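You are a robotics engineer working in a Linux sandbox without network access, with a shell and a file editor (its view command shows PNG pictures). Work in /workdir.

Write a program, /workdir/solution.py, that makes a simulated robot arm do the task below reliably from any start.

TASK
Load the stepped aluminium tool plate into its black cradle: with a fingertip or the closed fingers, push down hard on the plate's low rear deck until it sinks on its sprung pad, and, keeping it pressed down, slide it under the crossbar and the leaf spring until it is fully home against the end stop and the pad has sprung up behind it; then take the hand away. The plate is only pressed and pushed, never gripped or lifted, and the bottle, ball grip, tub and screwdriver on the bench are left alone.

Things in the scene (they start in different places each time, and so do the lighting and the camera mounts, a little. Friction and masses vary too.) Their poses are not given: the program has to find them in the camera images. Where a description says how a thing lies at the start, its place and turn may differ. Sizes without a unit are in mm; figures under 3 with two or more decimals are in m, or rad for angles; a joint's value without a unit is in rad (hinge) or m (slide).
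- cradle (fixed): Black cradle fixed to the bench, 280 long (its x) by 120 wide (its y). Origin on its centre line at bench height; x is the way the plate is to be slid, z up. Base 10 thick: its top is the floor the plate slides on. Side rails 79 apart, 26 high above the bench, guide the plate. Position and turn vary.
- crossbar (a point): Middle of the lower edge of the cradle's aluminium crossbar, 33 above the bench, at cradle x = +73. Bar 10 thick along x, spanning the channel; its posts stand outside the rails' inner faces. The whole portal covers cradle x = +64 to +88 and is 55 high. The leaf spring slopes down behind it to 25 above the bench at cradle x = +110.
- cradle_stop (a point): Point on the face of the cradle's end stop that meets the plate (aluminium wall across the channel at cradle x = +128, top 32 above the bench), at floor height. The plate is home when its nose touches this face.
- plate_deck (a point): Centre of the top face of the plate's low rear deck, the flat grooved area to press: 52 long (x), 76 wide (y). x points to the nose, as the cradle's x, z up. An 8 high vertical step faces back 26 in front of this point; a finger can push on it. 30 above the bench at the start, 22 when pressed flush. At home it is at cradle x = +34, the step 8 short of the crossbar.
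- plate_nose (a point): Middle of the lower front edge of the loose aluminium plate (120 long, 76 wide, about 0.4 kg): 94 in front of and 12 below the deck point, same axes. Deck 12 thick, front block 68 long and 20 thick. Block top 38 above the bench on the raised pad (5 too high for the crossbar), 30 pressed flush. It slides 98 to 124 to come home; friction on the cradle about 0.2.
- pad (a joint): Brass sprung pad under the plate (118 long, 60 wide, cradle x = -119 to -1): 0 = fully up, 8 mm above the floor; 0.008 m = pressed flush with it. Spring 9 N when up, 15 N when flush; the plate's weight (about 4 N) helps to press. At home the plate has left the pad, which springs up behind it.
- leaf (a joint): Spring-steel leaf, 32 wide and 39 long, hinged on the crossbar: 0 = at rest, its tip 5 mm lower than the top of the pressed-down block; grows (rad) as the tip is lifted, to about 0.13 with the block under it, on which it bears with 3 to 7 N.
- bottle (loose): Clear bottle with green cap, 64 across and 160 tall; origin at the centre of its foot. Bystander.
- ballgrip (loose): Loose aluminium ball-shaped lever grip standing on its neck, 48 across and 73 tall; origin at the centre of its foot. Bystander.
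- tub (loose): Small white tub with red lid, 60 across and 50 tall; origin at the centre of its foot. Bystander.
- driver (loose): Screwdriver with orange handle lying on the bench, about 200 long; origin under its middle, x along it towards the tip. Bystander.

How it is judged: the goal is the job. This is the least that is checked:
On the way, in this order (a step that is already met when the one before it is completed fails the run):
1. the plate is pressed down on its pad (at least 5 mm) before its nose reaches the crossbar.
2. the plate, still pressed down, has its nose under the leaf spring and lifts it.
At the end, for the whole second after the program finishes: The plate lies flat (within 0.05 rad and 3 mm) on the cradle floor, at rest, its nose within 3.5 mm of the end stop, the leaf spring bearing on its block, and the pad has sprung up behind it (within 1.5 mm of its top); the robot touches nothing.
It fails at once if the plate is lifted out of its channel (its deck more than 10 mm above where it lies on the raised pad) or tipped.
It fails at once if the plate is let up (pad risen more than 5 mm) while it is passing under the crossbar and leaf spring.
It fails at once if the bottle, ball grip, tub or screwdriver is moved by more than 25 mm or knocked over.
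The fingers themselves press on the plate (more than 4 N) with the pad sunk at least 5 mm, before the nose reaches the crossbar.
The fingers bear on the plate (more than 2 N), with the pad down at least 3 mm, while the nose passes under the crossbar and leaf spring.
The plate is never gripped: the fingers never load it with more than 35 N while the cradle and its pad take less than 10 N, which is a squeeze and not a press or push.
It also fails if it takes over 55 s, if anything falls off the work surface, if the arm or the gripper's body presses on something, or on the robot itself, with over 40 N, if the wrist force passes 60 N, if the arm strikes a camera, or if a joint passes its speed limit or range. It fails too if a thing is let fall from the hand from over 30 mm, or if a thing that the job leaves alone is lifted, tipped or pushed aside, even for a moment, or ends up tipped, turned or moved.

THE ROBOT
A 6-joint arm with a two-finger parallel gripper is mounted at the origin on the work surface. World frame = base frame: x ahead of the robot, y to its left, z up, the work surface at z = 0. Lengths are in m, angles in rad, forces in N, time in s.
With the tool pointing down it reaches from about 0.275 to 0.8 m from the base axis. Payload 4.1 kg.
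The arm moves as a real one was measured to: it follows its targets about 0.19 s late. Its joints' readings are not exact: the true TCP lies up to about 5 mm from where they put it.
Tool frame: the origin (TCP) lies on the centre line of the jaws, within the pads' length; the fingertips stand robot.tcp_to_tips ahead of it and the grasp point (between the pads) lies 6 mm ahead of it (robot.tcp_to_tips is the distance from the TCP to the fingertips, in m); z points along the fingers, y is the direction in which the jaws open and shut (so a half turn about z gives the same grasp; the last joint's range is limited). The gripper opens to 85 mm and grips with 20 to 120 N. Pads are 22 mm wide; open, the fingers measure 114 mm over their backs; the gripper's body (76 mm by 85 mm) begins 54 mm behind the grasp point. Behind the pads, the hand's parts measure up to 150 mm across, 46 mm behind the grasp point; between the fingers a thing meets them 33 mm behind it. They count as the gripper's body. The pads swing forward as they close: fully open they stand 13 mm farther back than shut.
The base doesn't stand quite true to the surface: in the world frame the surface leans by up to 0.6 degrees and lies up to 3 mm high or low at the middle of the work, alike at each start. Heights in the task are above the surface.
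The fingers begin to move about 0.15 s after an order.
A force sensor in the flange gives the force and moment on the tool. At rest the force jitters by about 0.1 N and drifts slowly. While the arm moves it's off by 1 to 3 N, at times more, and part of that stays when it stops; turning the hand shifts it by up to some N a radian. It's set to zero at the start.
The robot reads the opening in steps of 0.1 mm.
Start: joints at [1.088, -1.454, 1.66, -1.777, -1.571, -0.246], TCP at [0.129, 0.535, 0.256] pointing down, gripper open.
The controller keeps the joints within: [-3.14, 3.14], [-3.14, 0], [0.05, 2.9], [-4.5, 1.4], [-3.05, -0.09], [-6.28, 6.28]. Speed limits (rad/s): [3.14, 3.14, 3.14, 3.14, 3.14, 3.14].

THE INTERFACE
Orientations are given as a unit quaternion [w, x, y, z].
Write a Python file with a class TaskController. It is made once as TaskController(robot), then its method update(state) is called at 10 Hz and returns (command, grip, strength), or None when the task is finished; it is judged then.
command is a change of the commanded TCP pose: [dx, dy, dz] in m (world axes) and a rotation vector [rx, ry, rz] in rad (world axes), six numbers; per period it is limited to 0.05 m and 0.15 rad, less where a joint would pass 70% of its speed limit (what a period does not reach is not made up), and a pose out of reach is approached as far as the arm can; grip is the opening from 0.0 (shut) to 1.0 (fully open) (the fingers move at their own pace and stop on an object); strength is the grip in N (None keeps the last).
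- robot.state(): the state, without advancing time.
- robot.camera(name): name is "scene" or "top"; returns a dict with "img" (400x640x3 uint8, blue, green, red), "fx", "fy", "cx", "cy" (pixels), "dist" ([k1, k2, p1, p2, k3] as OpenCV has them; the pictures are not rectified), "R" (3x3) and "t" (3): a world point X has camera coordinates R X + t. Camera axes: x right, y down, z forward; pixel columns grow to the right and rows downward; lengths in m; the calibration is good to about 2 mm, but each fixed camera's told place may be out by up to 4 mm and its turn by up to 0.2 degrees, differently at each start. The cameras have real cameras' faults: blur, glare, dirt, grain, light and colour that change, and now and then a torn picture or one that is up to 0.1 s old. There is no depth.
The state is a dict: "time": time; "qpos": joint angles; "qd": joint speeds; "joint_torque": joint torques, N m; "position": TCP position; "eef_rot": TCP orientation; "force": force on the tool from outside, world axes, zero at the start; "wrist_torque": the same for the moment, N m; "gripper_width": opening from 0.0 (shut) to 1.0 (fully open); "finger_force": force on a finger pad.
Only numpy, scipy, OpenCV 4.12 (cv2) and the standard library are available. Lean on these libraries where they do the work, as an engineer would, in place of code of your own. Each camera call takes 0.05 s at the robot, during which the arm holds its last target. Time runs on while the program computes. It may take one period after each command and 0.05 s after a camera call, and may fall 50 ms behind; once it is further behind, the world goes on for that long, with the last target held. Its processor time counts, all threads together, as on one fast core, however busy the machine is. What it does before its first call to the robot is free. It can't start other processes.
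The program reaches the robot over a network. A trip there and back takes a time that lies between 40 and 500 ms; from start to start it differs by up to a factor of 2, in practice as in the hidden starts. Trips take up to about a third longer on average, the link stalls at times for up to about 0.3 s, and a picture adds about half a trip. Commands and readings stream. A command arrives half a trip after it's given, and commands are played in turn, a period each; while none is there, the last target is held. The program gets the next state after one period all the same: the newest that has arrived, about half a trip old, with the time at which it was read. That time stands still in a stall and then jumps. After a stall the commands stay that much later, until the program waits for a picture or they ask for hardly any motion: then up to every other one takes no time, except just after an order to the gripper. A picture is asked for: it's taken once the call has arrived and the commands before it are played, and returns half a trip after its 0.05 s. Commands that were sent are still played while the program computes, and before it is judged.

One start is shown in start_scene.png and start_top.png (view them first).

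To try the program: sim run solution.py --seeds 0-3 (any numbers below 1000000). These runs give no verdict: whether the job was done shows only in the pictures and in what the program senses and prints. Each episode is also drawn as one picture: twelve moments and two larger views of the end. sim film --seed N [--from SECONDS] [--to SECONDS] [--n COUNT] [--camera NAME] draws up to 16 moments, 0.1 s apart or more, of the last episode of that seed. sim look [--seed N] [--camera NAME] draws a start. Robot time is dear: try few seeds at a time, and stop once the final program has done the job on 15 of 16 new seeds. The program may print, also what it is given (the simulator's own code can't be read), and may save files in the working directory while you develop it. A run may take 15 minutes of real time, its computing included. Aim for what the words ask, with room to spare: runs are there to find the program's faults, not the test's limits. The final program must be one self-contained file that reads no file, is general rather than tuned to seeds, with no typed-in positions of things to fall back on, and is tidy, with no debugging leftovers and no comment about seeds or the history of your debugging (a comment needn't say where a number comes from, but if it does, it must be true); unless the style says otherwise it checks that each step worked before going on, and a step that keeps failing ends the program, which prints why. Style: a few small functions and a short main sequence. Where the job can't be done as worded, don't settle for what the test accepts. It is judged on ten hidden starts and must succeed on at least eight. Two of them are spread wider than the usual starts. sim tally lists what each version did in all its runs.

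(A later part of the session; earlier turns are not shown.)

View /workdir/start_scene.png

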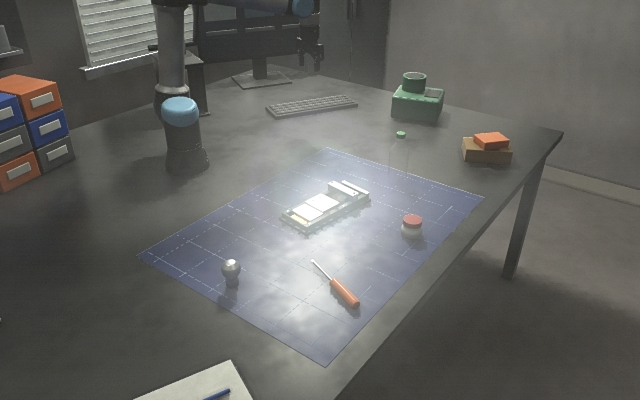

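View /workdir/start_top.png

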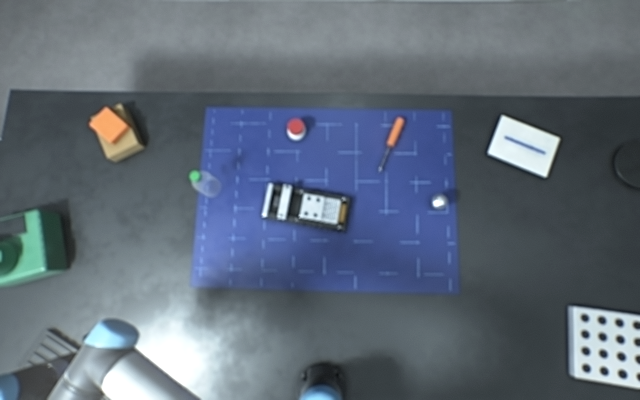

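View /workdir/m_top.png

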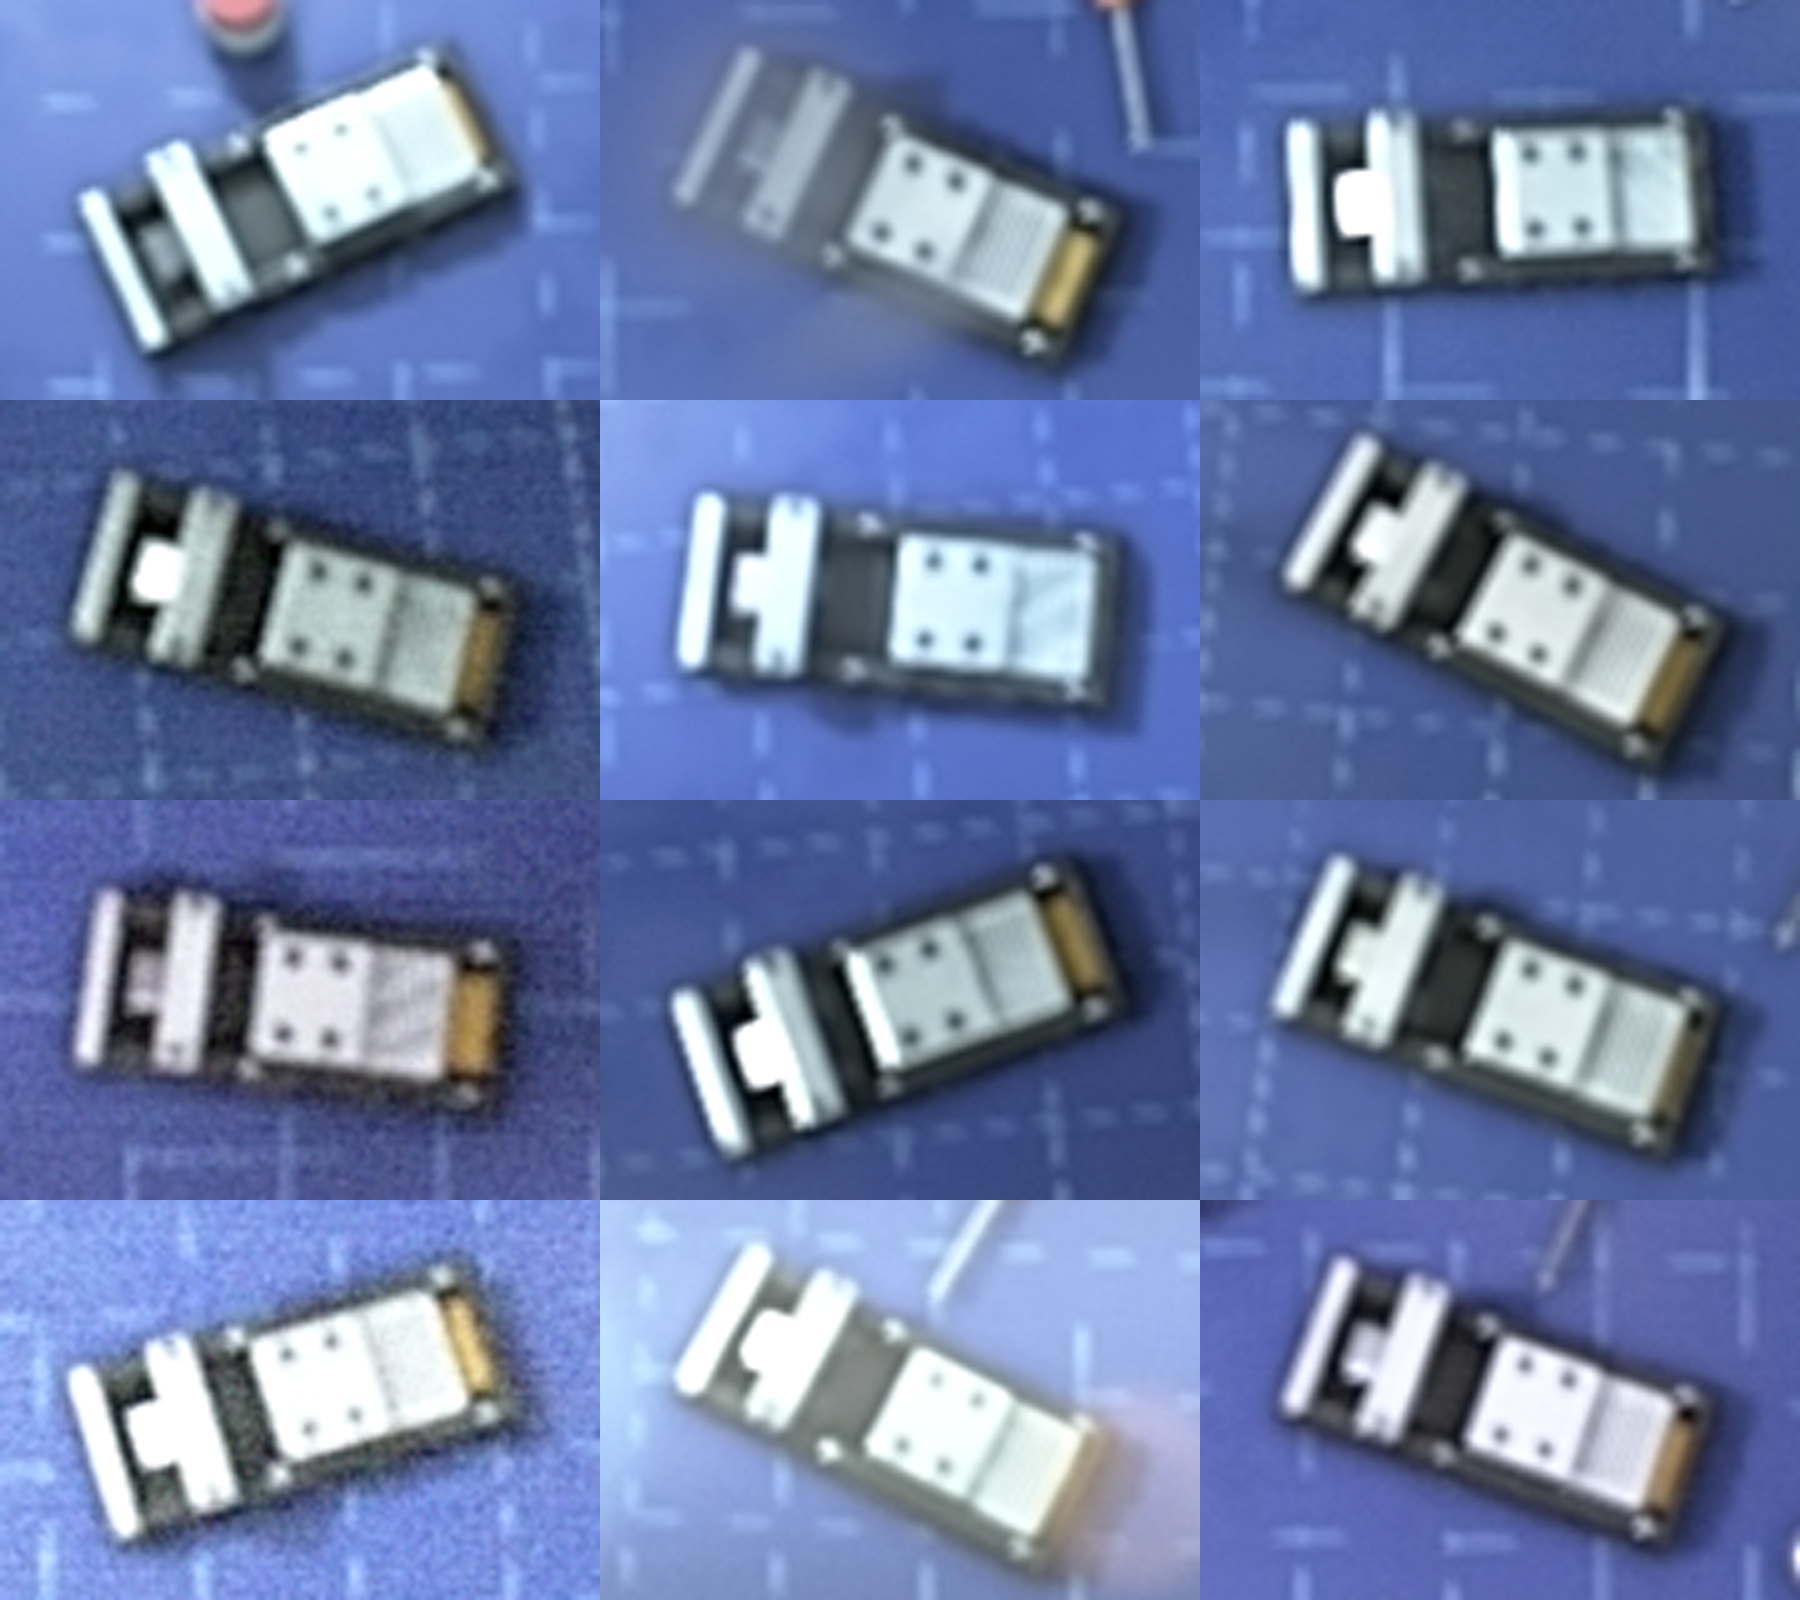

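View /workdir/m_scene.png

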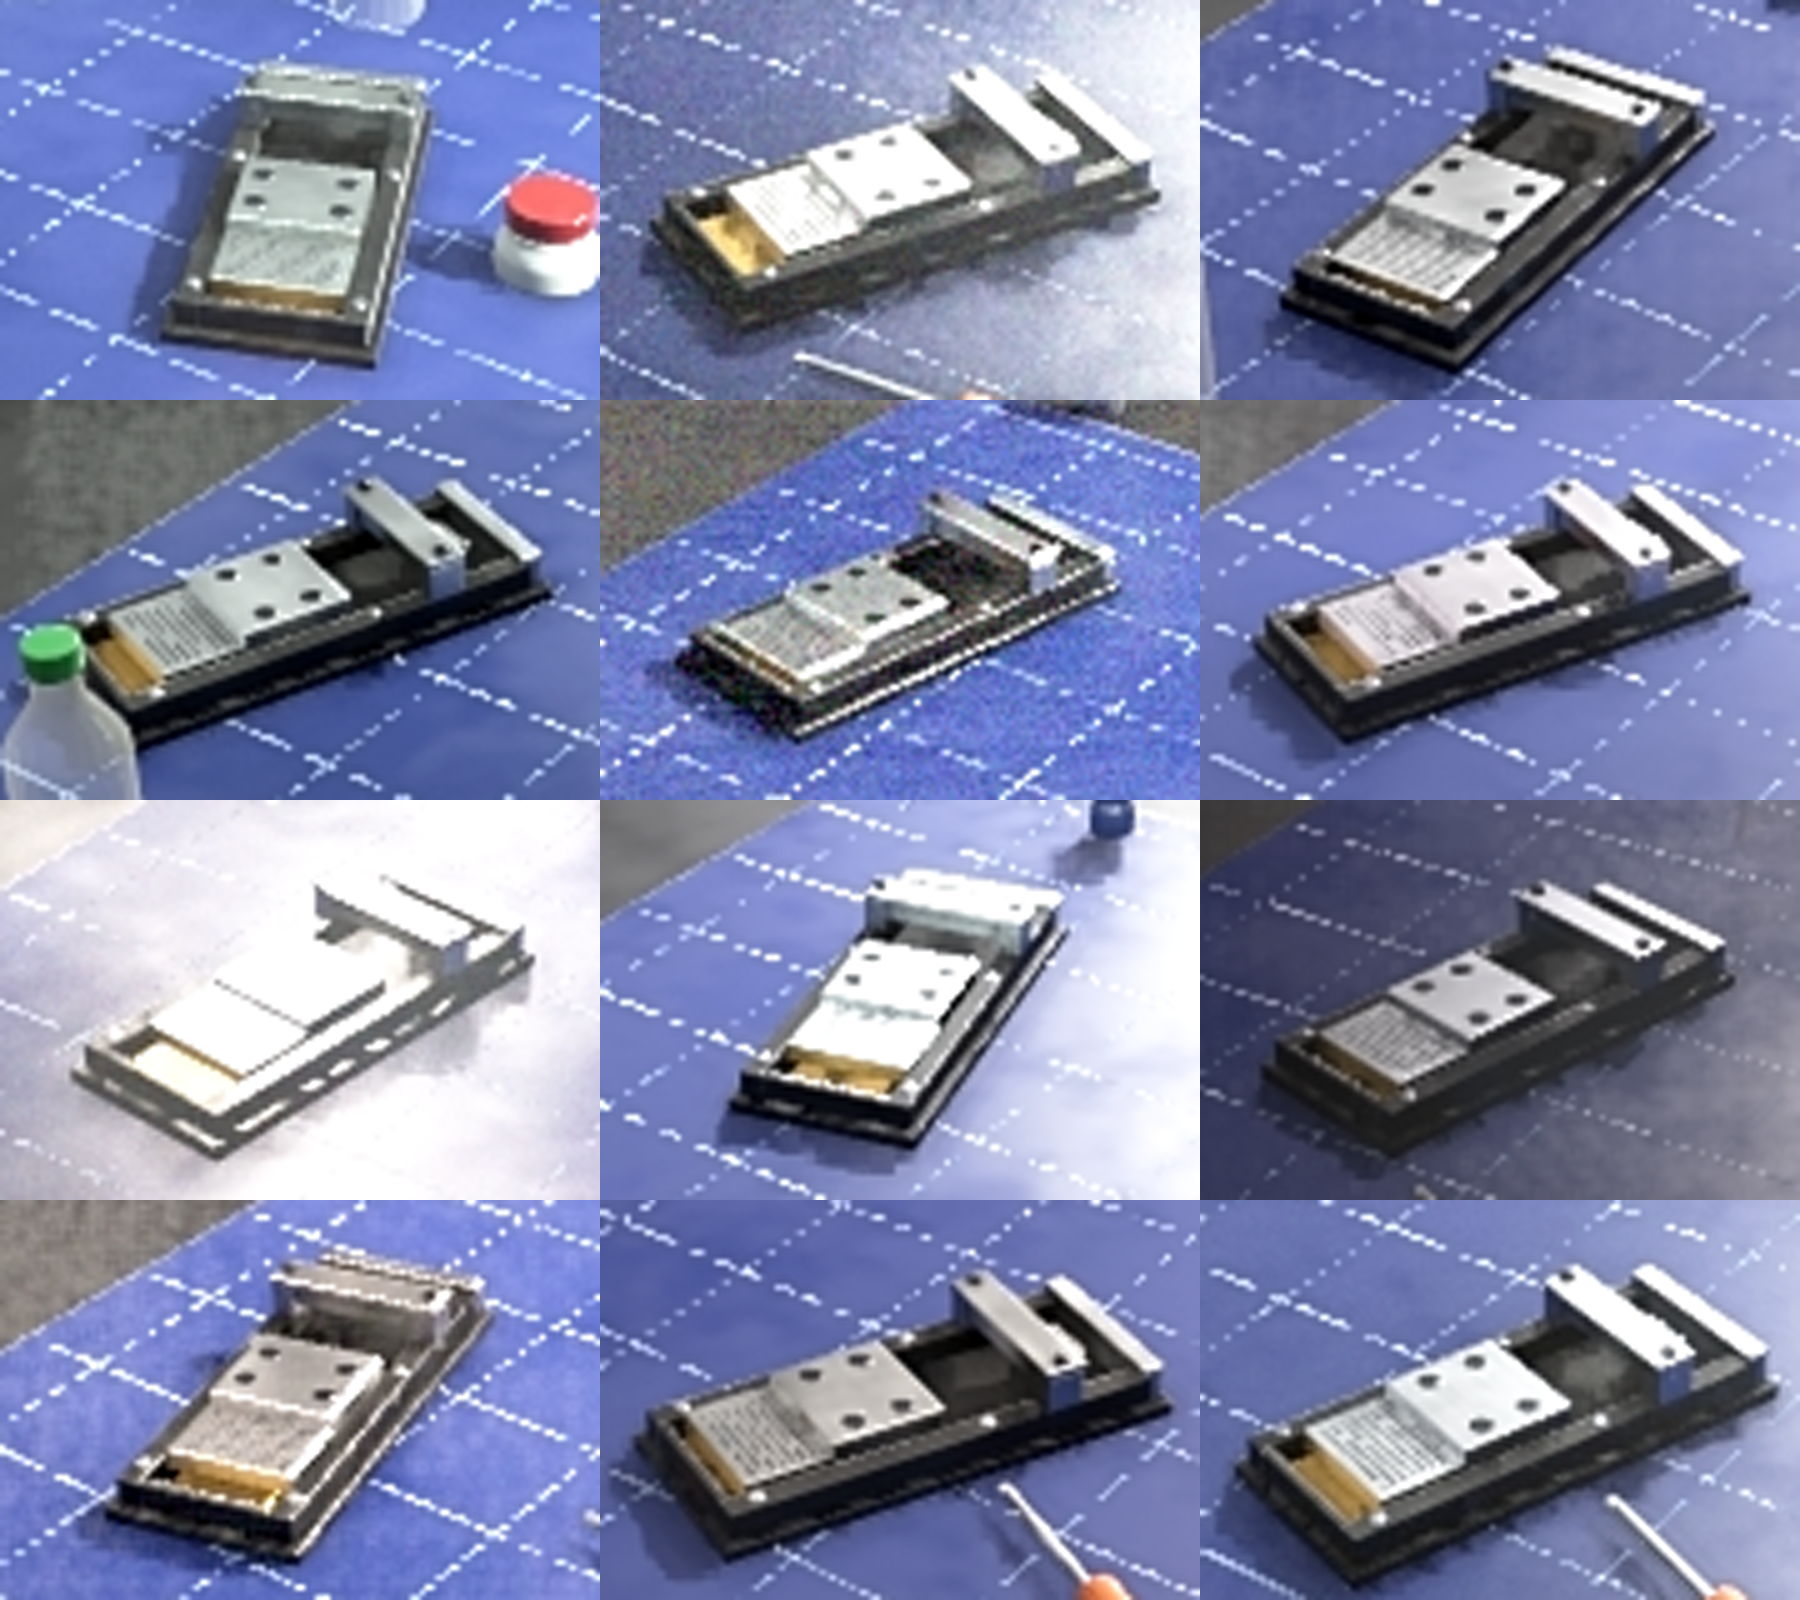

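```bash
cd /workdir; cat > vis.py <<'E'
import cv2
import numpy as np
from scipy.optimize import least_squares
from scipy.special import expit

# Level faces as (x from, x to, half width, height): cradle frame, and plate from its deck point.
BASE = (-0.140, 0.140, 0.060, 0.010)
RAILS = (-0.135, 0.138, 0.052, 0.026)
PORTAL = (0.064, 0.088, 0.054, 0.055)
PORTAL_FOOT = (0.064, 0.088, 0.054, 0.033)
STOP = (0.128, 0.140, 0.054, 0.032)
LEAF = (0.088, 0.110, 0.016, 0.030)
PAD = (-0.119, -0.001, 0.030, 0.018)
DECK = (-0.026, 0.026, 0.038, 0.030)
BLOCK = (0.026, 0.094, 0.038, 0.038)
DECK_START = (-0.090, -0.064)
DECK_HOME = 0.034

def project(cam, points):
    pixels, _ = cv2.projectPoints(points.reshape(-1, 3), cv2.Rodrigues(cam["R"])[0], cam["t"], intrinsics(cam), cam["dist"])
    return pixels.reshape(points.shape[:-1] + (2,)).astype(np.float32)

def intrinsics(cam):
    return np.array([[cam["fx"], 0, cam["cx"]], [0, cam["fy"], cam["cy"]], [0, 0, 1]])

def cover(face, x, y, blur):
    x0, x1, half_width, _ = face
    return expit((x - x0) / blur) * expit((x1 - x) / blur) * expit((half_width - abs(y)) / blur)

def to_cradle(pose, x, y):
    c, s = np.cos(pose[2]), np.sin(pose[2])
    return c * (x - pose[0]) + s * (y - pose[1]), c * (y - pose[1]) - s * (x - pose[0])

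def search(cam):
    cell=0.004
    xs, ys = np.arange(0.1, 0.98, cell), np.arange(-0.6, 0.6, cell)
    gx, gy = np.meshgrid(xs, ys)
    plan = cv2.remap(cam["img"], project(cam, np.dstack([gx, gy, np.full_like(gx, 0.036)])), None, cv2.INTER_LINEAR)
    r=40
    tx, ty = np.meshgrid(*[np.arange(-r, r + 1) * cell] * 2)
    def bp(a): return cv2.GaussianBlur(a,(0,0),1)-cv2.GaussianBlur(a,(0,0),5)
    plan=bp(plan)
    best = []
    for yaw in np.radians(np.arange(0, 360, 5)):
        x, y = to_cradle((0, 0, yaw), tx, ty)
        deck=np.mean(DECK_START)
        t = cover(PORTAL, x, y, .002) + cover(STOP, x, y, .002) + cover(DECK, x - deck, y, .002) + cover(BLOCK, x - deck, y, .002) - 0.3 * cover(BASE, x, y, .002)
        _, score, _, (i, j) = cv2.minMaxLoc(cv2.matchTemplate(plan, bp(t.astype(np.float32)), cv2.TM_CCOEFF_NORMED))
        best.append((score, xs[i + r], ys[j + r], yaw))
    return sorted(best)[::-1]

def fit(cam, guess, faces=None):
    v, u = np.indices(cam["img"].shape).reshape(2, -1)
    c=project(cam,np.array([[guess[0],guess[1],0.03]]))[0]
    k=np.hypot(u-c[0],v-c[1])<80; u=u[k];v=v[k]
    rays = cv2.convertPointsToHomogeneous(cv2.undistortPoints(np.c_[u, v].astype(float), intrinsics(cam), cam["dist"]))[:, 0] @ cam["R"]
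    eye = -cam["R"].T @ cam["t"]
    def at(pose, z):
        p = eye + rays * ((z - eye[2]) / rays[:, 2:])
        return to_cradle(pose, p[:, 0], p[:, 1])
    x, y = at(guess, 0.03)
    near = (abs(x) < 0.165) & (abs(y) < 0.075)
    rays, seen, x, y = rays[near], cam["img"][v[near], u[near]], x[near], y[near]
    def model(p):
        blur=p[4]
        layers=[]; free=np.ones(len(seen))
        for face, shift in [(PORTAL,0),(PORTAL_FOOT,0),(STOP,0),(LEAF,0),(BLOCK,p[3]),(DECK,p[3]),(PAD,0),(BASE,0)]:
            fx, fy = at(p, face[3])
            m=np.minimum(cover(face, fx - shift, fy, blur),free)
            layers.append(m); free=free-m
        A=np.column_stack(layers+[free,free*x,free*y,(1-free)*x])
        return A@np.linalg.lstsq(A,seen,rcond=None)[0]
    f=least_squares(lambda p:model(p)-seen,[*guess,0.002],x_scale=[1,1,10,1,.3],max_nfev=25,ftol=1e-4)
    out=np.zeros_like(cam['img']); out[v[near],u[near]]=model(f.x)
    return f.x, 1-np.var(f.fun)/np.var(seen), out
E
cat > tv.py <<'E'
import pickle,glob,time
from vis import *
np.set_printoptions(precision=4,suppress=True)
D=[pickle.load(open(f,'rb')) for f in sorted(glob.glob('data/c*.pkl'))]
ims=[];avg=[]
for d in D:
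    cam=dict(d['top'][0]); cam['img']=np.median([c['img'][...,1] for c in d['top']],0).astype(np.float32)
    t=time.process_time(); b=search(cam); t1=time.process_time()
    other=[q for q in b if abs(np.angle(np.exp(1j*(q[3]-b[0][3]))))>.5 or np.hypot(q[1]-b[0][1],q[2]-b[0][2])>.03][0]
    p,r2,out=fit(cam,[*b[0][1:],-.077])
    print(np.array(b[0]),round(other[0],2),p,round(r2,2),round(t1-t,2),round(time.process_time()-t1,2))
    gx,gy=np.meshgrid(np.arange(-.17,.17,.001),np.arange(-.08,.08,.001))
    c,s=np.cos(p[2]),np.sin(p[2])
    m=project(cam,np.dstack([p[0]+c*gx-s*gy,p[1]+s*gx+c*gy,gx*0+.033]))
    ims.append(np.vstack([cv2.remap(i,m,None,cv2.INTER_CUBIC) for i in(cam['img'],out)]))
cv2.imwrite('fit.png',np.vstack([np.hstack(ims[i:i+4]) for i in range(0,12,4)]))
E
python3 tv.py
```

View /workdir/fit.png

```text
[0.7256 0.672  0.064  1.9199] 0.46 [ 0.6741  0.0653  1.9806 -0.0799  0.0029] 0.84 0.13 0.23
[0.6551 0.612  0.008  1.1345] 0.5 [ 0.6103  0.0043  1.1387 -0.0684  0.0019] 0.88 0.28 0.19
[ 0.7121  0.576  -0.08    1.6581] 0.59 [ 0.578  -0.076   1.6433 -0.0855  0.0032] 0.89 0.28 0.23
[ 0.7428  0.452  -0.108   1.2217] 0.51 [ 0.4519 -0.1074  1.2064 -0.0724  0.0027] 0.88 0.28 0.15
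[0.7292 0.488  0.096  1.3963] 0.56 [ 0.4896  0.0968  1.3709 -0.0853  0.003 ] 0.9 0.28 0.27
[0.7861 0.524  0.     1.2217] 0.54 [ 0.5259 -0.003   1.1911 -0.0725  0.0025] 0.91 0.29 0.19
[ 0.7288  0.548  -0.012   1.4835] 0.52 [ 0.5464 -0.0117  1.4689 -0.0628  0.0024] 0.91 0.28 0.22
[0.6703 0.532  0.088  1.8326] 0.47 [ 0.535   0.0856  1.8234 -0.0644  0.0029] 0.86 0.28 0.33
[0.8016 0.572  0.044  1.309 ] 0.57 [ 0.5713  0.0445  1.3314 -0.0805  0.0025] 0.9 0.29 0.23
[ 0.7262  0.496  -0.068   1.8326] 0.53 [ 0.4962 -0.0686  1.8135 -0.0686  0.0031] 0.83 0.28 0.29
[ 0.7125  0.62   -0.08    1.1345] 0.51 [ 0.6246 -0.0772  1.1564 -0.0843  0.0037] 0.85 0.29 0.21
[ 0.8361  0.64   -0.136   1.2217] 0.57 [ 0.6392 -0.1347  1.2549 -0.0749  0.0023] 0.92 0.28 0.17
[ WARN:0@2.954] global loadsave.cpp:1063 imwrite_ Unsupported depth image for selected encoder is fallbacked to CV_8U.
```

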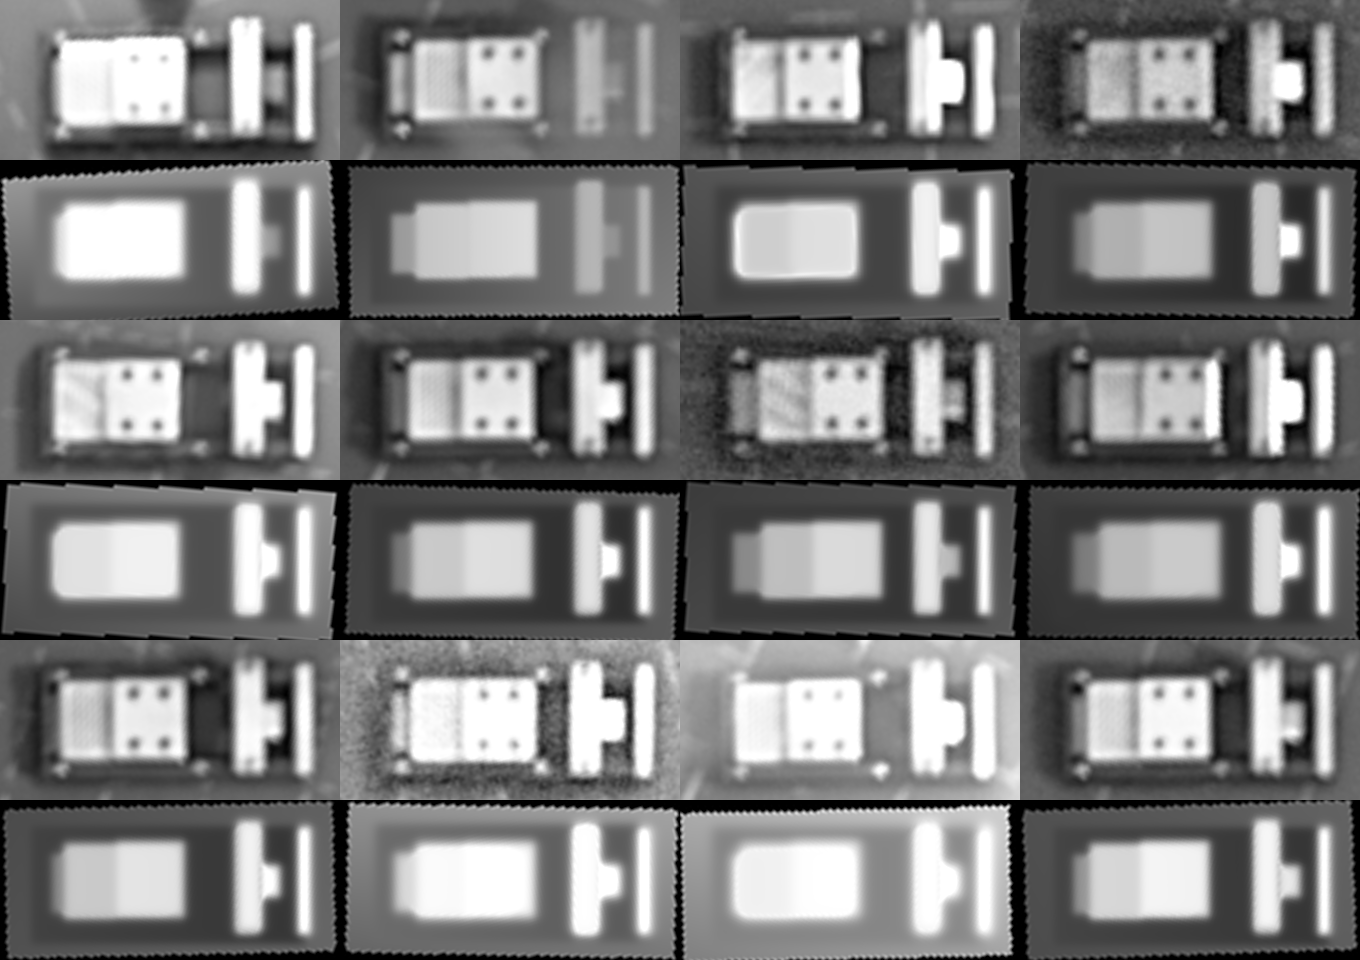

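```bash
cd /workdir; cp vis.py exp.py; cat >> exp.py <<'E'

from scipy.spatial.transform import Rotation as Rot
import pickle
class TaskController:
    def __init__(s,robot):
        s.robot=robot; s.g=s.main(); s.log=[]; s.tag=''
    def update(s,st):
        s.st=st
        c=next(s.g,None)
        if c is None:
            pickle.dump((s.log,s.p),open('/workdir/log.pkl','wb')); return None
        s.log.append((s.tag,st,s.tgt.copy()))
        s.tgt=s.tgt+c[:3]
        return c,0.0,100
    def wait(s,n):
        for _ in range(n): yield np.zeros(6)
    def move(s,p,rv,T):
        n=int(T*10); d=np.r_[p-s.tgt,rv]
        for w in np.diff(0.5-0.5*np.cos(np.linspace(0,np.pi,n+1))): yield d*w
    def main(s):
        cams=[s.robot.camera('top') for _ in range(3)]
        cam=dict(cams[0]); cam['img']=np.median([c['img'][...,1] for c in cams],0).astype(np.float32)
        p,r2,_=fit(cam,[*search(cam)[0][1:],-.077]); s.p=p; print(p,r2)
        ax=np.array([np.cos(p[2]),np.sin(p[2]),0]); deck=np.r_[p[:2],0]+ax*p[3]
        s.tgt=s.st['position'].copy()
        R0=Rot.from_quat(s.st['eef_rot'],scalar_first=True)
        R=Rot.from_euler('xz',[np.pi,p[2]])
        yield from s.move(deck+[0,0,.25],(R*R0.inv()).as_rotvec(),3)
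        yield from s.move(deck+[0,0,.075],np.zeros(3),2)
        yield from s.wait(10)
        f0=s.st['force'].copy(); print(s.st['position'],s.tgt,f0); s.tag='down'
        while (s.st['force']-f0)[2]<24 and s.tgt[2]>.03:
            f=(s.st['force']-f0)[2]
            yield np.r_[0,0,-(.0006 if f<2 else .0002 if f<11 else .0001),0,0,0]
        s.tag='hold'
        yield from s.wait(10)
        s.tag='slide'
        for i in range(170):
            f=s.st['force']-f0
            if -f@ax>25: break
            yield np.r_[ax*(.0012 if i<80 else .0005)+[0,0,np.clip((f[2]-27)*4e-6,-1e-4,1e-4)],0,0,0]
        s.tag='hold2'
        yield from s.wait(8)
        s.tag='up'
        yield from s.move(s.tgt-ax*.002+[0,0,.1],np.zeros(3),2)
        yield from s.wait(5)
E
cat > pl.py <<'E'
import pickle,numpy as np,sys
log,p=pickle.load(open('log.pkl','rb'))
c,s=np.cos(p[2]),np.sin(p[2]); M=np.array([[c,s,0],[-s,c,0],[0,0,1]]); o=np.r_[p[:2],0]
np.set_printoptions(precision=2,suppress=True,linewidth=200)
f0=None
for i,(tag,st,t) in enumerate(log):
    if not tag: continue
    if f0 is None: f0=st['force']
    if i%int(sys.argv[1])==0: print(tag,'%.2f'%st['time'],M@(t-o)*1e3,M@(st['position']-o)*1e3,M@(st['force']-f0),'%.3f %.1f'%(st['gripper_width'],st['finger_force']))
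E
sim run exp.py --seeds 0; python3 pl.py 2
```

```text
seed 0: stopped at 28.87 s: the force at the wrist passed 60 N (28.87 s, 0.17 s of it while the program computed)
  peaks (forces smoothed over 0.04 s; joint_speed as a share of its limit): {'wrist_N': 60.1, 'joint_speed': 0.29}
  printed:
    [ 0.61033422  0.00426663  1.13866648 -0.06838465  0.00192451] 0.8754446770628731
    [ 0.58167721 -0.0578083   0.07503531] [ 0.58169433 -0.05783182  0.075     ] [ 0.74448424  0.35667159 -0.09785524]
seed 0 drawn, picture: /workdir/pics/film_13_0.png
1 run
Traceback (most recent call last):
  File "/workdir/pl.py", line 2, in <module>
    log,p=pickle.load(open('log.pkl','rb'))
                      ~~~~^^^^^^^^^^^^^^^^
FileNotFoundError: [Errno 2] No such file or directory: 'log.pkl'
```

View /workdir/pics/film_13_0.png

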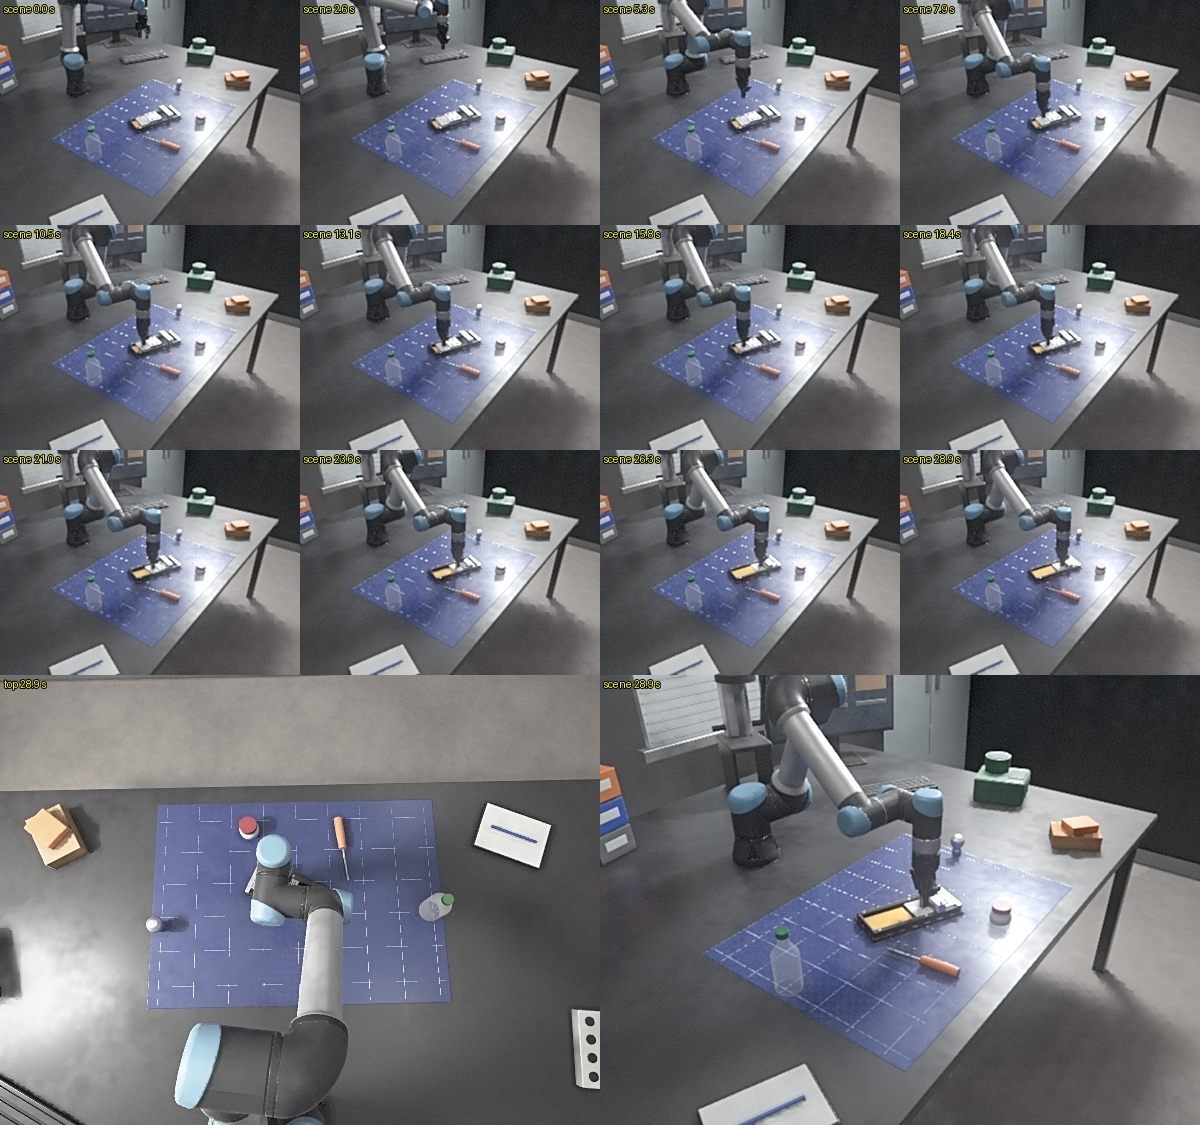

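```bash
cd /workdir; python3 - <<'E'
s=open('exp.py').read()
s=s.replace("        s.tgt=s.tgt+c[:3]\n","        s.tgt=s.tgt+c[:3]\n        if len(s.log)%3==0: pickle.dump((s.log,s.p),open('/workdir/log.pkl','wb'))\n").replace("-f@ax>25","-f@ax>19").replace("i<80 else .0005","i<75 else .0003").replace("range(170)","range(220)")
open('exp.py','w').write(s)
E
sim run exp.py --seeds 0; python3 pl.py 2
```

```text
seed 0: ran (36.95 s, 0.17 s of it while the program computed)
  peaks (forces smoothed over 0.04 s; joint_speed as a share of its limit): {'wrist_N': 45.54, 'joint_speed': 0.29}
  printed:
    [ 0.61033422  0.00426663  1.13866648 -0.06838465  0.00192451] 0.8754446770628731
    [ 0.58167721 -0.0578083   0.07503531] [ 0.58169433 -0.05783182  0.075     ] [ 0.74448424  0.35667159 -0.09785524]
seed 0 drawn, picture: /workdir/pics/film_14_0.png
1 run
down 7.13 [-68.38  -0.    75.  ] [-68.37   0.03  75.04] [0. 0. 0.] 0.000 0.0
down 7.31 [-68.38  -0.    73.8 ] [-68.38   0.03  74.98] [ 0.18 -0.29  0.02] 0.000 0.0
down 7.53 [-68.38  -0.    72.6 ] [-68.39   0.    74.87] [ 0.4  -0.51  0.21] 0.000 0.0
down 7.72 [-68.38  -0.    71.4 ] [-68.4   -0.02  73.98] [ 0.8  -1.01 -0.15] 0.000 0.0
down 7.92 [-68.38  -0.    70.2 ] [-68.34  -0.    72.77] [ 0.42 -1.17  0.07] 0.000 0.0
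down 8.07 [-68.38  -0.    69.  ] [-68.37   0.01  71.85] [ 0.68 -1.18  0.23] 0.000 0.0
down 8.31 [-68.38  -0.    67.8 ] [-68.37   0.02  70.44] [-0.58 -0.39  0.96] 0.000 0.0
down 8.52 [-68.38  -0.    66.6 ] [-68.39   0.01  69.21] [-0.45 -0.78  0.42] 0.000 0.0
down 8.72 [-68.38  -0.    65.4 ] [-68.37   0.    67.96] [-0.28 -0.92  0.42] 0.000 0.0
down 8.93 [-68.38  -0.    64.2 ] [-68.37   0.06  66.71] [-0.27 -0.76  0.62] 0.000 0.0
down 9.10 [-68.38  -0.    63.  ] [-68.38   0.04  65.66] [-0.88 -0.3   0.09] 0.000 0.0
down 9.29 [-68.38  -0.    61.8 ] [-68.36   0.    64.57] [-0.51 -1.12  0.6 ] 0.000 0.0
down 9.49 [-68.38  -0.    60.6 ] [-68.36   0.01  63.34] [-0.52 -1.01 -0.16] 0.000 0.0
down 9.72 [-68.38  -0.    59.4 ] [-68.39   0.01  61.95] [-1.17 -1.07 -0.01] 0.000 0.0
down 9.90 [-68.38  -0.    58.2 ] [-68.38   0.01  60.9 ] [-0.8  -0.8   0.79] 0.000 0.0
down 10.12 [-68.38  -0.    57.  ] [-68.35   0.01  59.56] [ 0.33 -0.79  0.6 ] 0.000 0.0
down 10.32 [-68.38  -0.    55.8 ] [-68.36   0.01  58.41] [-0.84 -1.24  0.49] 0.000 0.0
down 10.53 [-68.38  -0.    55.  ] [-68.38  -0.12  57.41] [-0.68  1.26  5.17] -0.000 2.5
down 10.72 [-68.38  -0.    54.6 ] [-68.36  -0.17  56.36] [-0.98  1.16  6.51] -0.000 2.9
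down 10.89 [-68.38  -0.    54.2 ] [-68.37  -0.14  55.63] [-0.82  1.66  7.42] -0.000 3.1
down 11.11 [-68.38  -0.    53.8 ] [-68.34  -0.17  55.14] [-1.02  1.82  6.56] -0.000 3.3
down 11.29 [-68.38  -0.    53.4 ] [-68.37  -0.18  54.76] [-1.43  2.21  6.46] -0.000 3.4
down 11.52 [-68.38  -0.    53.  ] [-68.35  -0.18  54.35] [-1.12  2.21  6.89] -0.000 3.6
down 11.72 [-68.38  -0.    52.6 ] [-68.33  -0.19  53.93] [-0.96  1.96  7.52] -0.000 3.7
down 11.88 [-68.38  -0.    52.2 ] [-68.37  -0.19  53.62] [-0.99  1.6   7.47] -0.000 3.8
down 12.10 [-68.38  -0.    51.8 ] [-68.36  -0.22  53.21] [-1.08  1.51  7.6 ] -0.000 4.0
down 12.32 [-68.38  -0.    51.4 ] [-68.37  -0.24  52.8 ] [-0.54  2.36  8.19] -0.000 4.1
down 12.49 [-68.38  -0.    51.  ] [-68.36  -0.26  52.52] [-0.52  2.03  8.89] -0.000 4.3
down 12.70 [-68.38  -0.    50.6 ] [-68.36  -0.25  52.1 ] [-0.49  2.04  8.84] -0.000 4.4
down 12.93 [-68.38  -0.    50.2 ] [-68.35  -0.29  51.7 ] [-0.68  1.77  9.32] -0.000 4.6
down 13.11 [-68.38  -0.    49.8 ] [-68.36  -0.3   51.34] [-0.53  1.7   9.71] -0.000 4.7
down 13.32 [-68.38  -0.    49.4 ] [-68.34  -0.29  50.9 ] [-1.65  2.23  9.95] -0.000 4.9
down 13.50 [-68.38  -0.    49.  ] [-68.33  -0.26  50.55] [-1.25  2.99 10.37] -0.000 5.0
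down 13.73 [-68.38  -0.    48.6 ] [-68.35  -0.27  50.06] [-1.26  2.41 10.61] -0.000 5.1
down 13.93 [-68.38  -0.    48.2 ] [-68.36  -0.31  49.72] [-1.34  2.63 11.16] -0.000 5.3
down 14.12 [-68.38  -0.    48.  ] [-68.32  -0.47  49.6 ] [-1.04  4.24 15.52] -0.000 7.6
down 14.33 [-68.38  -0.    47.8 ] [-68.27  -0.63  49.56] [-1.3   4.89 19.45] -0.000 9.6
down 14.53 [-68.38  -0.    47.6 ] [-68.27  -0.78  49.52] [-1.55  5.12 21.95] -0.000 10.7
down 14.69 [-68.38  -0.    47.4 ] [-68.25  -0.84  49.46] [-1.46  5.22 23.11] -0.000 11.5
hold 14.93 [-68.38  -0.    47.3 ] [-68.25  -0.97  49.43] [-1.56  5.16 25.47] -0.000 12.8
hold 15.10 [-68.38  -0.    47.3 ] [-68.23  -1.09  49.45] [-1.36  5.67 27.68] -0.000 13.7
hold 15.32 [-68.38  -0.    47.3 ] [-68.21  -1.11  49.37] [-1.86  5.84 28.95] -0.000 14.2
hold 15.52 [-68.38  -0.    47.3 ] [-68.2   -1.14  49.4 ] [-2.15  6.17 29.  ] -0.000 14.3
hold 15.72 [-68.38  -0.    47.3 ] [-68.21  -1.13  49.37] [-1.75  6.01 28.95] -0.000 14.3
slide 15.93 [-67.18  -0.    47.31] [-68.21  -1.11  49.37] [-1.8   6.13 28.84] -0.000 14.3
slide 16.12 [-64.78  -0.    47.32] [-68.21  -1.13  49.39] [-1.81  6.11 28.89] -0.000 14.3
slide 16.31 [-62.38  -0.    47.34] [-67.68  -1.29  49.38] [-8.88  4.46 28.23] -0.000 13.9
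slide 16.49 [-59.98  -0.    47.35] [-66.11  -1.36  49.4 ] [-8.9   4.06 27.46] -0.000 13.9
slide 16.71 [-57.58  -0.    47.35] [-63.58  -1.34  49.38] [-8.51  4.51 27.09] -0.000 13.7
slide 16.93 [-55.18  -0.    47.35] [-60.98  -1.37  49.4 ] [-9.4   2.72 26.64] -0.000 13.5
slide 17.12 [-52.78  -0.    47.35] [-58.78  -1.39  49.42] [-8.62  3.25 27.32] -0.000 13.4
slide 17.32 [-50.38  -0.    47.35] [-56.25  -1.38  49.41] [-9.16  3.05 25.9 ] -0.000 13.3
slide 17.52 [-47.98  -0.    47.34] [-53.84  -1.4   49.42] [-9.54  3.09 25.31] -0.000 13.2
slide 17.69 [-45.58  -0.    47.32] [-51.84  -1.39  49.4 ] [-8.71  3.41 25.38] -0.000 13.1
slide 17.90 [-43.18  -0.    47.31] [-49.33  -1.41  49.4 ] [-7.89  2.71 25.37] -0.000 13.1
slide 18.12 [-40.78  -0.    47.3 ] [-46.71  -1.43  49.4 ] [-7.89  1.93 26.18] -0.000 13.1
slide 18.31 [-38.38  -0.    47.29] [-44.43  -1.44  49.41] [-9.22  1.8  25.92] -0.000 13.1
slide 18.51 [-35.98  -0.    47.29] [-42.01  -1.45  49.43] [-8.59  1.93 26.62] -0.000 13.1
slide 18.73 [-33.58  -0.    47.28] [-39.3   -1.46  49.39] [-8.28  2.67 25.52] -0.000 13.0
slide 18.92 [-31.18  -0.    47.27] [-37.07  -1.44  49.4 ] [-8.44  0.94 25.78] -0.000 13.0
slide 19.10 [-28.78  -0.    47.26] [-34.85  -1.48  49.41] [-8.01  1.08 25.9 ] -0.000 12.9
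slide 19.32 [-26.38  -0.    47.25] [-32.17  -1.5   49.41] [-8.31  1.86 25.17] -0.000 12.9
slide 19.49 [-23.98  -0.    47.24] [-30.19  -1.54  49.43] [-8.05  0.97 25.67] -0.000 12.9
slide 19.72 [-21.58  -0.    47.23] [-27.46  -1.53  49.41] [-8.08  1.39 26.37] -0.000 12.9
slide 19.92 [-19.18  -0.    47.22] [-25.01  -1.52  49.42] [-8.17  0.78 25.98] -0.000 12.9
slide 20.12 [-16.78  -0.    47.21] [-22.53  -1.56  49.42] [-7.67  1.28 25.97] -0.000 12.9
slide 20.33 [-14.38  -0.    47.2 ] [-20.    -1.58  49.42] [-8.04  0.5  25.62] -0.000 12.8
slide 20.50 [-11.98  -0.    47.18] [-18.02  -1.56  49.39] [-7.87 -0.17 25.14] -0.000 12.8
slide 20.69 [-9.58 -0.   47.17] [-15.71  -1.59  49.42] [-7.59 -0.03 25.3 ] -0.000 12.8
slide 20.90 [-7.18 -0.   47.16] [-13.16  -1.59  49.45] [-8.16  0.79 25.06] -0.000 12.8
slide 21.12 [-4.78 -0.   47.15] [-10.59  -1.63  49.43] [-7.81  0.62 25.51] -0.000 12.9
slide 21.30 [-2.38 -0.   47.14] [-8.38 -1.64 49.45] [-7.21  1.28 25.5 ] -0.000 12.9
slide 21.52 [ 0.02 -0.   47.13] [-5.69 -1.62 49.41] [-6.97  0.61 25.09] -0.000 12.8
slide 21.73 [ 2.42 -0.   47.11] [-3.26 -1.64 49.42] [-7.59 -0.11 25.34] -0.000 12.8
slide 21.90 [ 4.82 -0.   47.1 ] [-1.17 -1.64 49.41] [-7.7  -0.24 25.92] -0.000 12.8
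slide 22.12 [ 7.22 -0.   47.09] [ 1.47 -1.65 49.4 ] [-7.73 -0.38 25.48] -0.000 12.8
slide 22.15 [ 9.62 -0.   47.08] [ 1.85 -1.68 49.44] [-7.56 -0.05 25.25] -0.000 12.8
slide 22.52 [12.02 -0.   47.06] [ 6.09 -1.68 49.44] [-6.82 -0.27 25.67] -0.000 12.8
slide 22.72 [14.42 -0.   47.05] [ 7.98 -1.68 49.42] [-7.85 -1.02 24.92] -0.000 12.9
slide 22.91 [16.82 -0.   47.04] [ 9.77 -1.77 49.45] [-11.41   0.92  27.61] -0.000 13.7
slide 23.12 [19.22 -0.   47.05] [12.33 -1.76 49.45] [-12.89   0.72  27.98] -0.000 13.8
slide 23.31 [21.62 -0.   47.06] [14.54 -1.75 49.42] [-12.02   1.04  27.36] -0.000 13.8
slide 23.51 [22.22 -0.   47.06] [16.88 -1.8  49.45] [-13.07   0.53  27.7 ] -0.000 13.7
slide 23.72 [22.82 -0.   47.06] [19.37 -1.84 49.46] [-11.55  -0.14  26.82] -0.000 13.3
slide 23.93 [23.42 -0.   47.06] [21.01 -1.84 49.45] [-14.46  -1.08  26.05] -0.000 13.4
slide 24.06 [24.02 -0.   47.05] [21.61 -1.82 49.45] [-14.81  -0.37  25.81] -0.000 13.6
slide 24.31 [24.62 -0.   47.04] [22.37 -1.83 49.41] [-14.56  -1.04  26.48] -0.000 13.4
slide 24.50 [25.22 -0.   47.04] [22.82 -1.83 49.44] [-13.    -0.61  26.31] -0.000 13.1
slide 24.73 [25.82 -0.   47.04] [23.47 -1.85 49.41] [-14.82   1.08  27.8 ] -0.000 13.8
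slide 24.93 [26.42 -0.   47.04] [24.1  -1.86 49.44] [-14.61   0.43  27.51] -0.000 13.8
slide 25.09 [27.02 -0.   47.04] [24.6  -1.89 49.45] [-14.52  -0.06  27.  ] -0.000 13.7
slide 25.30 [27.62 -0.   47.04] [25.23 -1.88 49.45] [-14.8   -0.15  27.01] -0.000 13.7
slide 25.52 [28.22 -0.   47.04] [25.89 -1.88 49.45] [-11.37  -0.7   26.57] -0.000 13.3
slide 25.73 [28.82 -0.   47.04] [26.46 -1.87 49.42] [-15.27  -0.23  28.25] -0.000 14.4
slide 25.78 [29.42 -0.   47.05] [26.56 -1.88 49.47] [-15.66  -0.07  28.62] -0.000 14.6
slide 26.12 [30.02 -0.   47.07] [27.41 -1.91 49.46] [-16.01  -0.49  28.17] -0.000 16.1
slide 26.30 [30.62 -0.   47.07] [28.36 -1.85 49.45] [-12.13  -1.03  25.22] -0.000 14.9
slide 26.49 [31.22 -0.   47.06] [29.19 -1.82 49.47] [-11.22  -0.95  25.68] -0.000 14.6
slide 26.70 [31.82 -0.   47.05] [29.8  -1.8  49.44] [-11.18  -0.52  25.34] -0.000 14.6
slide 26.91 [32.42 -0.   47.03] [30.45 -1.79 49.45] [-11.36  -0.69  25.51] -0.000 14.7
slide 27.12 [33.02 -0.   47.02] [31.06 -1.78 49.43] [-10.83  -0.95  25.26] -0.000 14.7
slide 27.27 [33.62 -0.   47.01] [31.56 -1.8  49.46] [-10.54  -1.09  25.79] -0.000 14.8
slide 27.52 [34.22 -0.   47.  ] [32.41 -1.81 49.44] [-10.39  -0.79  26.45] -0.000 14.9
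slide 27.73 [34.82 -0.   47.  ] [33.01 -1.78 49.46] [-10.79  -0.33  26.24] -0.000 14.9
slide 27.91 [35.42 -0.   46.99] [33.52 -1.81 49.46] [-10.85  -0.31  26.52] -0.000 14.9
slide 28.10 [36.02 -0.   46.99] [34.11 -1.81 49.44] [-10.83  -0.43  26.89] -0.000 14.9
slide 28.32 [36.62 -0.   46.99] [34.77 -1.83 49.44] [-10.97  -0.51  26.77] -0.000 14.9
slide 28.42 [37.22 -0.   46.98] [35.06 -1.8  49.44] [-10.67  -0.24  26.97] -0.000 14.9
slide 28.70 [37.82 -0.   46.98] [35.94 -1.82 49.43] [-7.29 -1.59 25.6 ] -0.000 14.2
slide 28.92 [38.42 -0.   46.98] [36.41 -1.82 49.44] [-10.55  -0.69  26.61] -0.000 14.9
slide 29.12 [39.02 -0.   46.98] [37.1  -1.79 49.42] [-10.78  -0.88  27.04] -0.000 14.9
slide 29.32 [39.62 -0.   46.97] [37.72 -1.81 49.45] [-11.16  -1.06  26.87] -0.000 14.9
slide 29.52 [40.22 -0.   46.97] [38.32 -1.8  49.44] [-10.82  -0.59  26.22] -0.000 14.9
slide 29.71 [40.82 -0.   46.96] [38.85 -1.8  49.42] [-10.7   -1.    26.05] -0.000 14.9
slide 29.93 [41.42 -0.   46.96] [39.51 -1.86 49.47] [-10.46  -0.36  26.34] -0.000 14.9
slide 30.07 [42.02 -0.   46.95] [39.96 -1.8  49.42] [-10.76  -0.84  26.85] -0.000 15.0
slide 30.15 [42.62 -0.   46.95] [40.19 -1.82 49.45] [-10.76  -0.63  27.12] -0.000 15.0
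slide 30.50 [43.22 -0.   46.95] [41.21 -1.83 49.42] [-10.41  -1.29  26.85] -0.000 15.0
slide 30.72 [43.82 -0.   46.95] [42.01 -1.83 49.43] [-10.52  -0.6   27.21] -0.000 15.0
slide 30.89 [44.42 -0.   46.95] [42.57 -1.81 49.41] [-11.04  -0.65  27.9 ] -0.000 15.0
slide 31.12 [45.02 -0.   46.96] [43.27 -1.82 49.47] [-11.02  -0.87  27.51] -0.000 15.0
slide 31.32 [45.62 -0.   46.96] [43.74 -1.85 49.47] [-10.77  -1.25  26.72] -0.000 15.0
slide 31.51 [46.22 -0.   46.96] [44.29 -1.83 49.45] [-10.67  -0.75  26.93] -0.000 14.9
slide 31.70 [46.82 -0.   46.96] [44.87 -1.82 49.46] [-10.7   -1.    26.82] -0.000 14.9
slide 31.82 [47.42 -0.   46.97] [45.03 -1.85 49.45] [-13.93   0.02  28.6 ] -0.000 15.9
hold2 32.12 [48.02 -0.   46.99] [45.23 -1.88 49.43] [-20.94   2.39  31.78] -0.000 18.1
hold2 32.30 [48.02 -0.   46.99] [45.41 -1.88 49.45] [-24.31   3.3   32.9 ] -0.000 20.9
hold2 32.50 [48.02 -0.   46.99] [45.54 -1.9  49.46] [-28.28   5.4   34.35] -0.000 22.1
hold2 32.73 [48.02 -0.   46.99] [45.62 -1.92 49.48] [-29.6    5.26  34.8 ] -0.000 24.2
up 32.91 [48.02 -0.   46.99] [45.6  -1.91 49.43] [-29.76   5.44  34.63] -0.000 24.2
up 33.12 [47.97 -0.   49.43] [45.62 -1.92 49.45] [-29.72   5.6   34.8 ] -0.000 24.2
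up 33.33 [47.82 -0.   56.53] [45.62 -1.92 49.48] [-28.9    3.69  31.77] -0.000 22.9
up 33.51 [47.6 -0.  67.6] [45.65 -1.53 49.89] [-20.96  -7.87   1.49] 0.000 12.6
up 33.70 [47.32 -0.   81.53] [45.6  -0.45 53.56] [-18.09  -4.53  -5.51] 0.000 10.0
up 33.92 [47.02 -0.   96.99] [47.53 -0.05 65.11] [-0.47 -1.04 -0.31] 0.000 0.0
up 34.08 [ 46.71  -0.   112.44] [47.45 -0.02 74.8 ] [ 0.06 -0.04 -0.13] 0.000 0.0
up 34.33 [ 46.43  -0.   126.37] [47.12 -0.03 93.31] [-0.44 -0.91 -1.33] 0.000 0.0
up 34.39 [ 46.21  -0.   137.44] [47.   -0.06 98.5 ] [-0.59 -0.58 -1.18] 0.000 0.0
up 34.73 [ 46.06  -0.   144.54] [ 46.55  -0.11 122.1 ] [-0.25 -1.15 -0.58] 0.000 0.0
up 34.92 [ 46.02  -0.   146.99] [ 46.33  -0.01 131.95] [-0.21 -1.45 -0.81] 0.000 0.0
up 35.09 [ 46.02  -0.   146.99] [ 46.2   -0.02 139.49] [-0.34 -1.85 -0.8 ] 0.000 0.0
up 35.29 [ 46.02  -0.   146.99] [ 46.1   -0.03 145.1 ] [-0.68 -0.15 -0.25] 0.000 0.0
```

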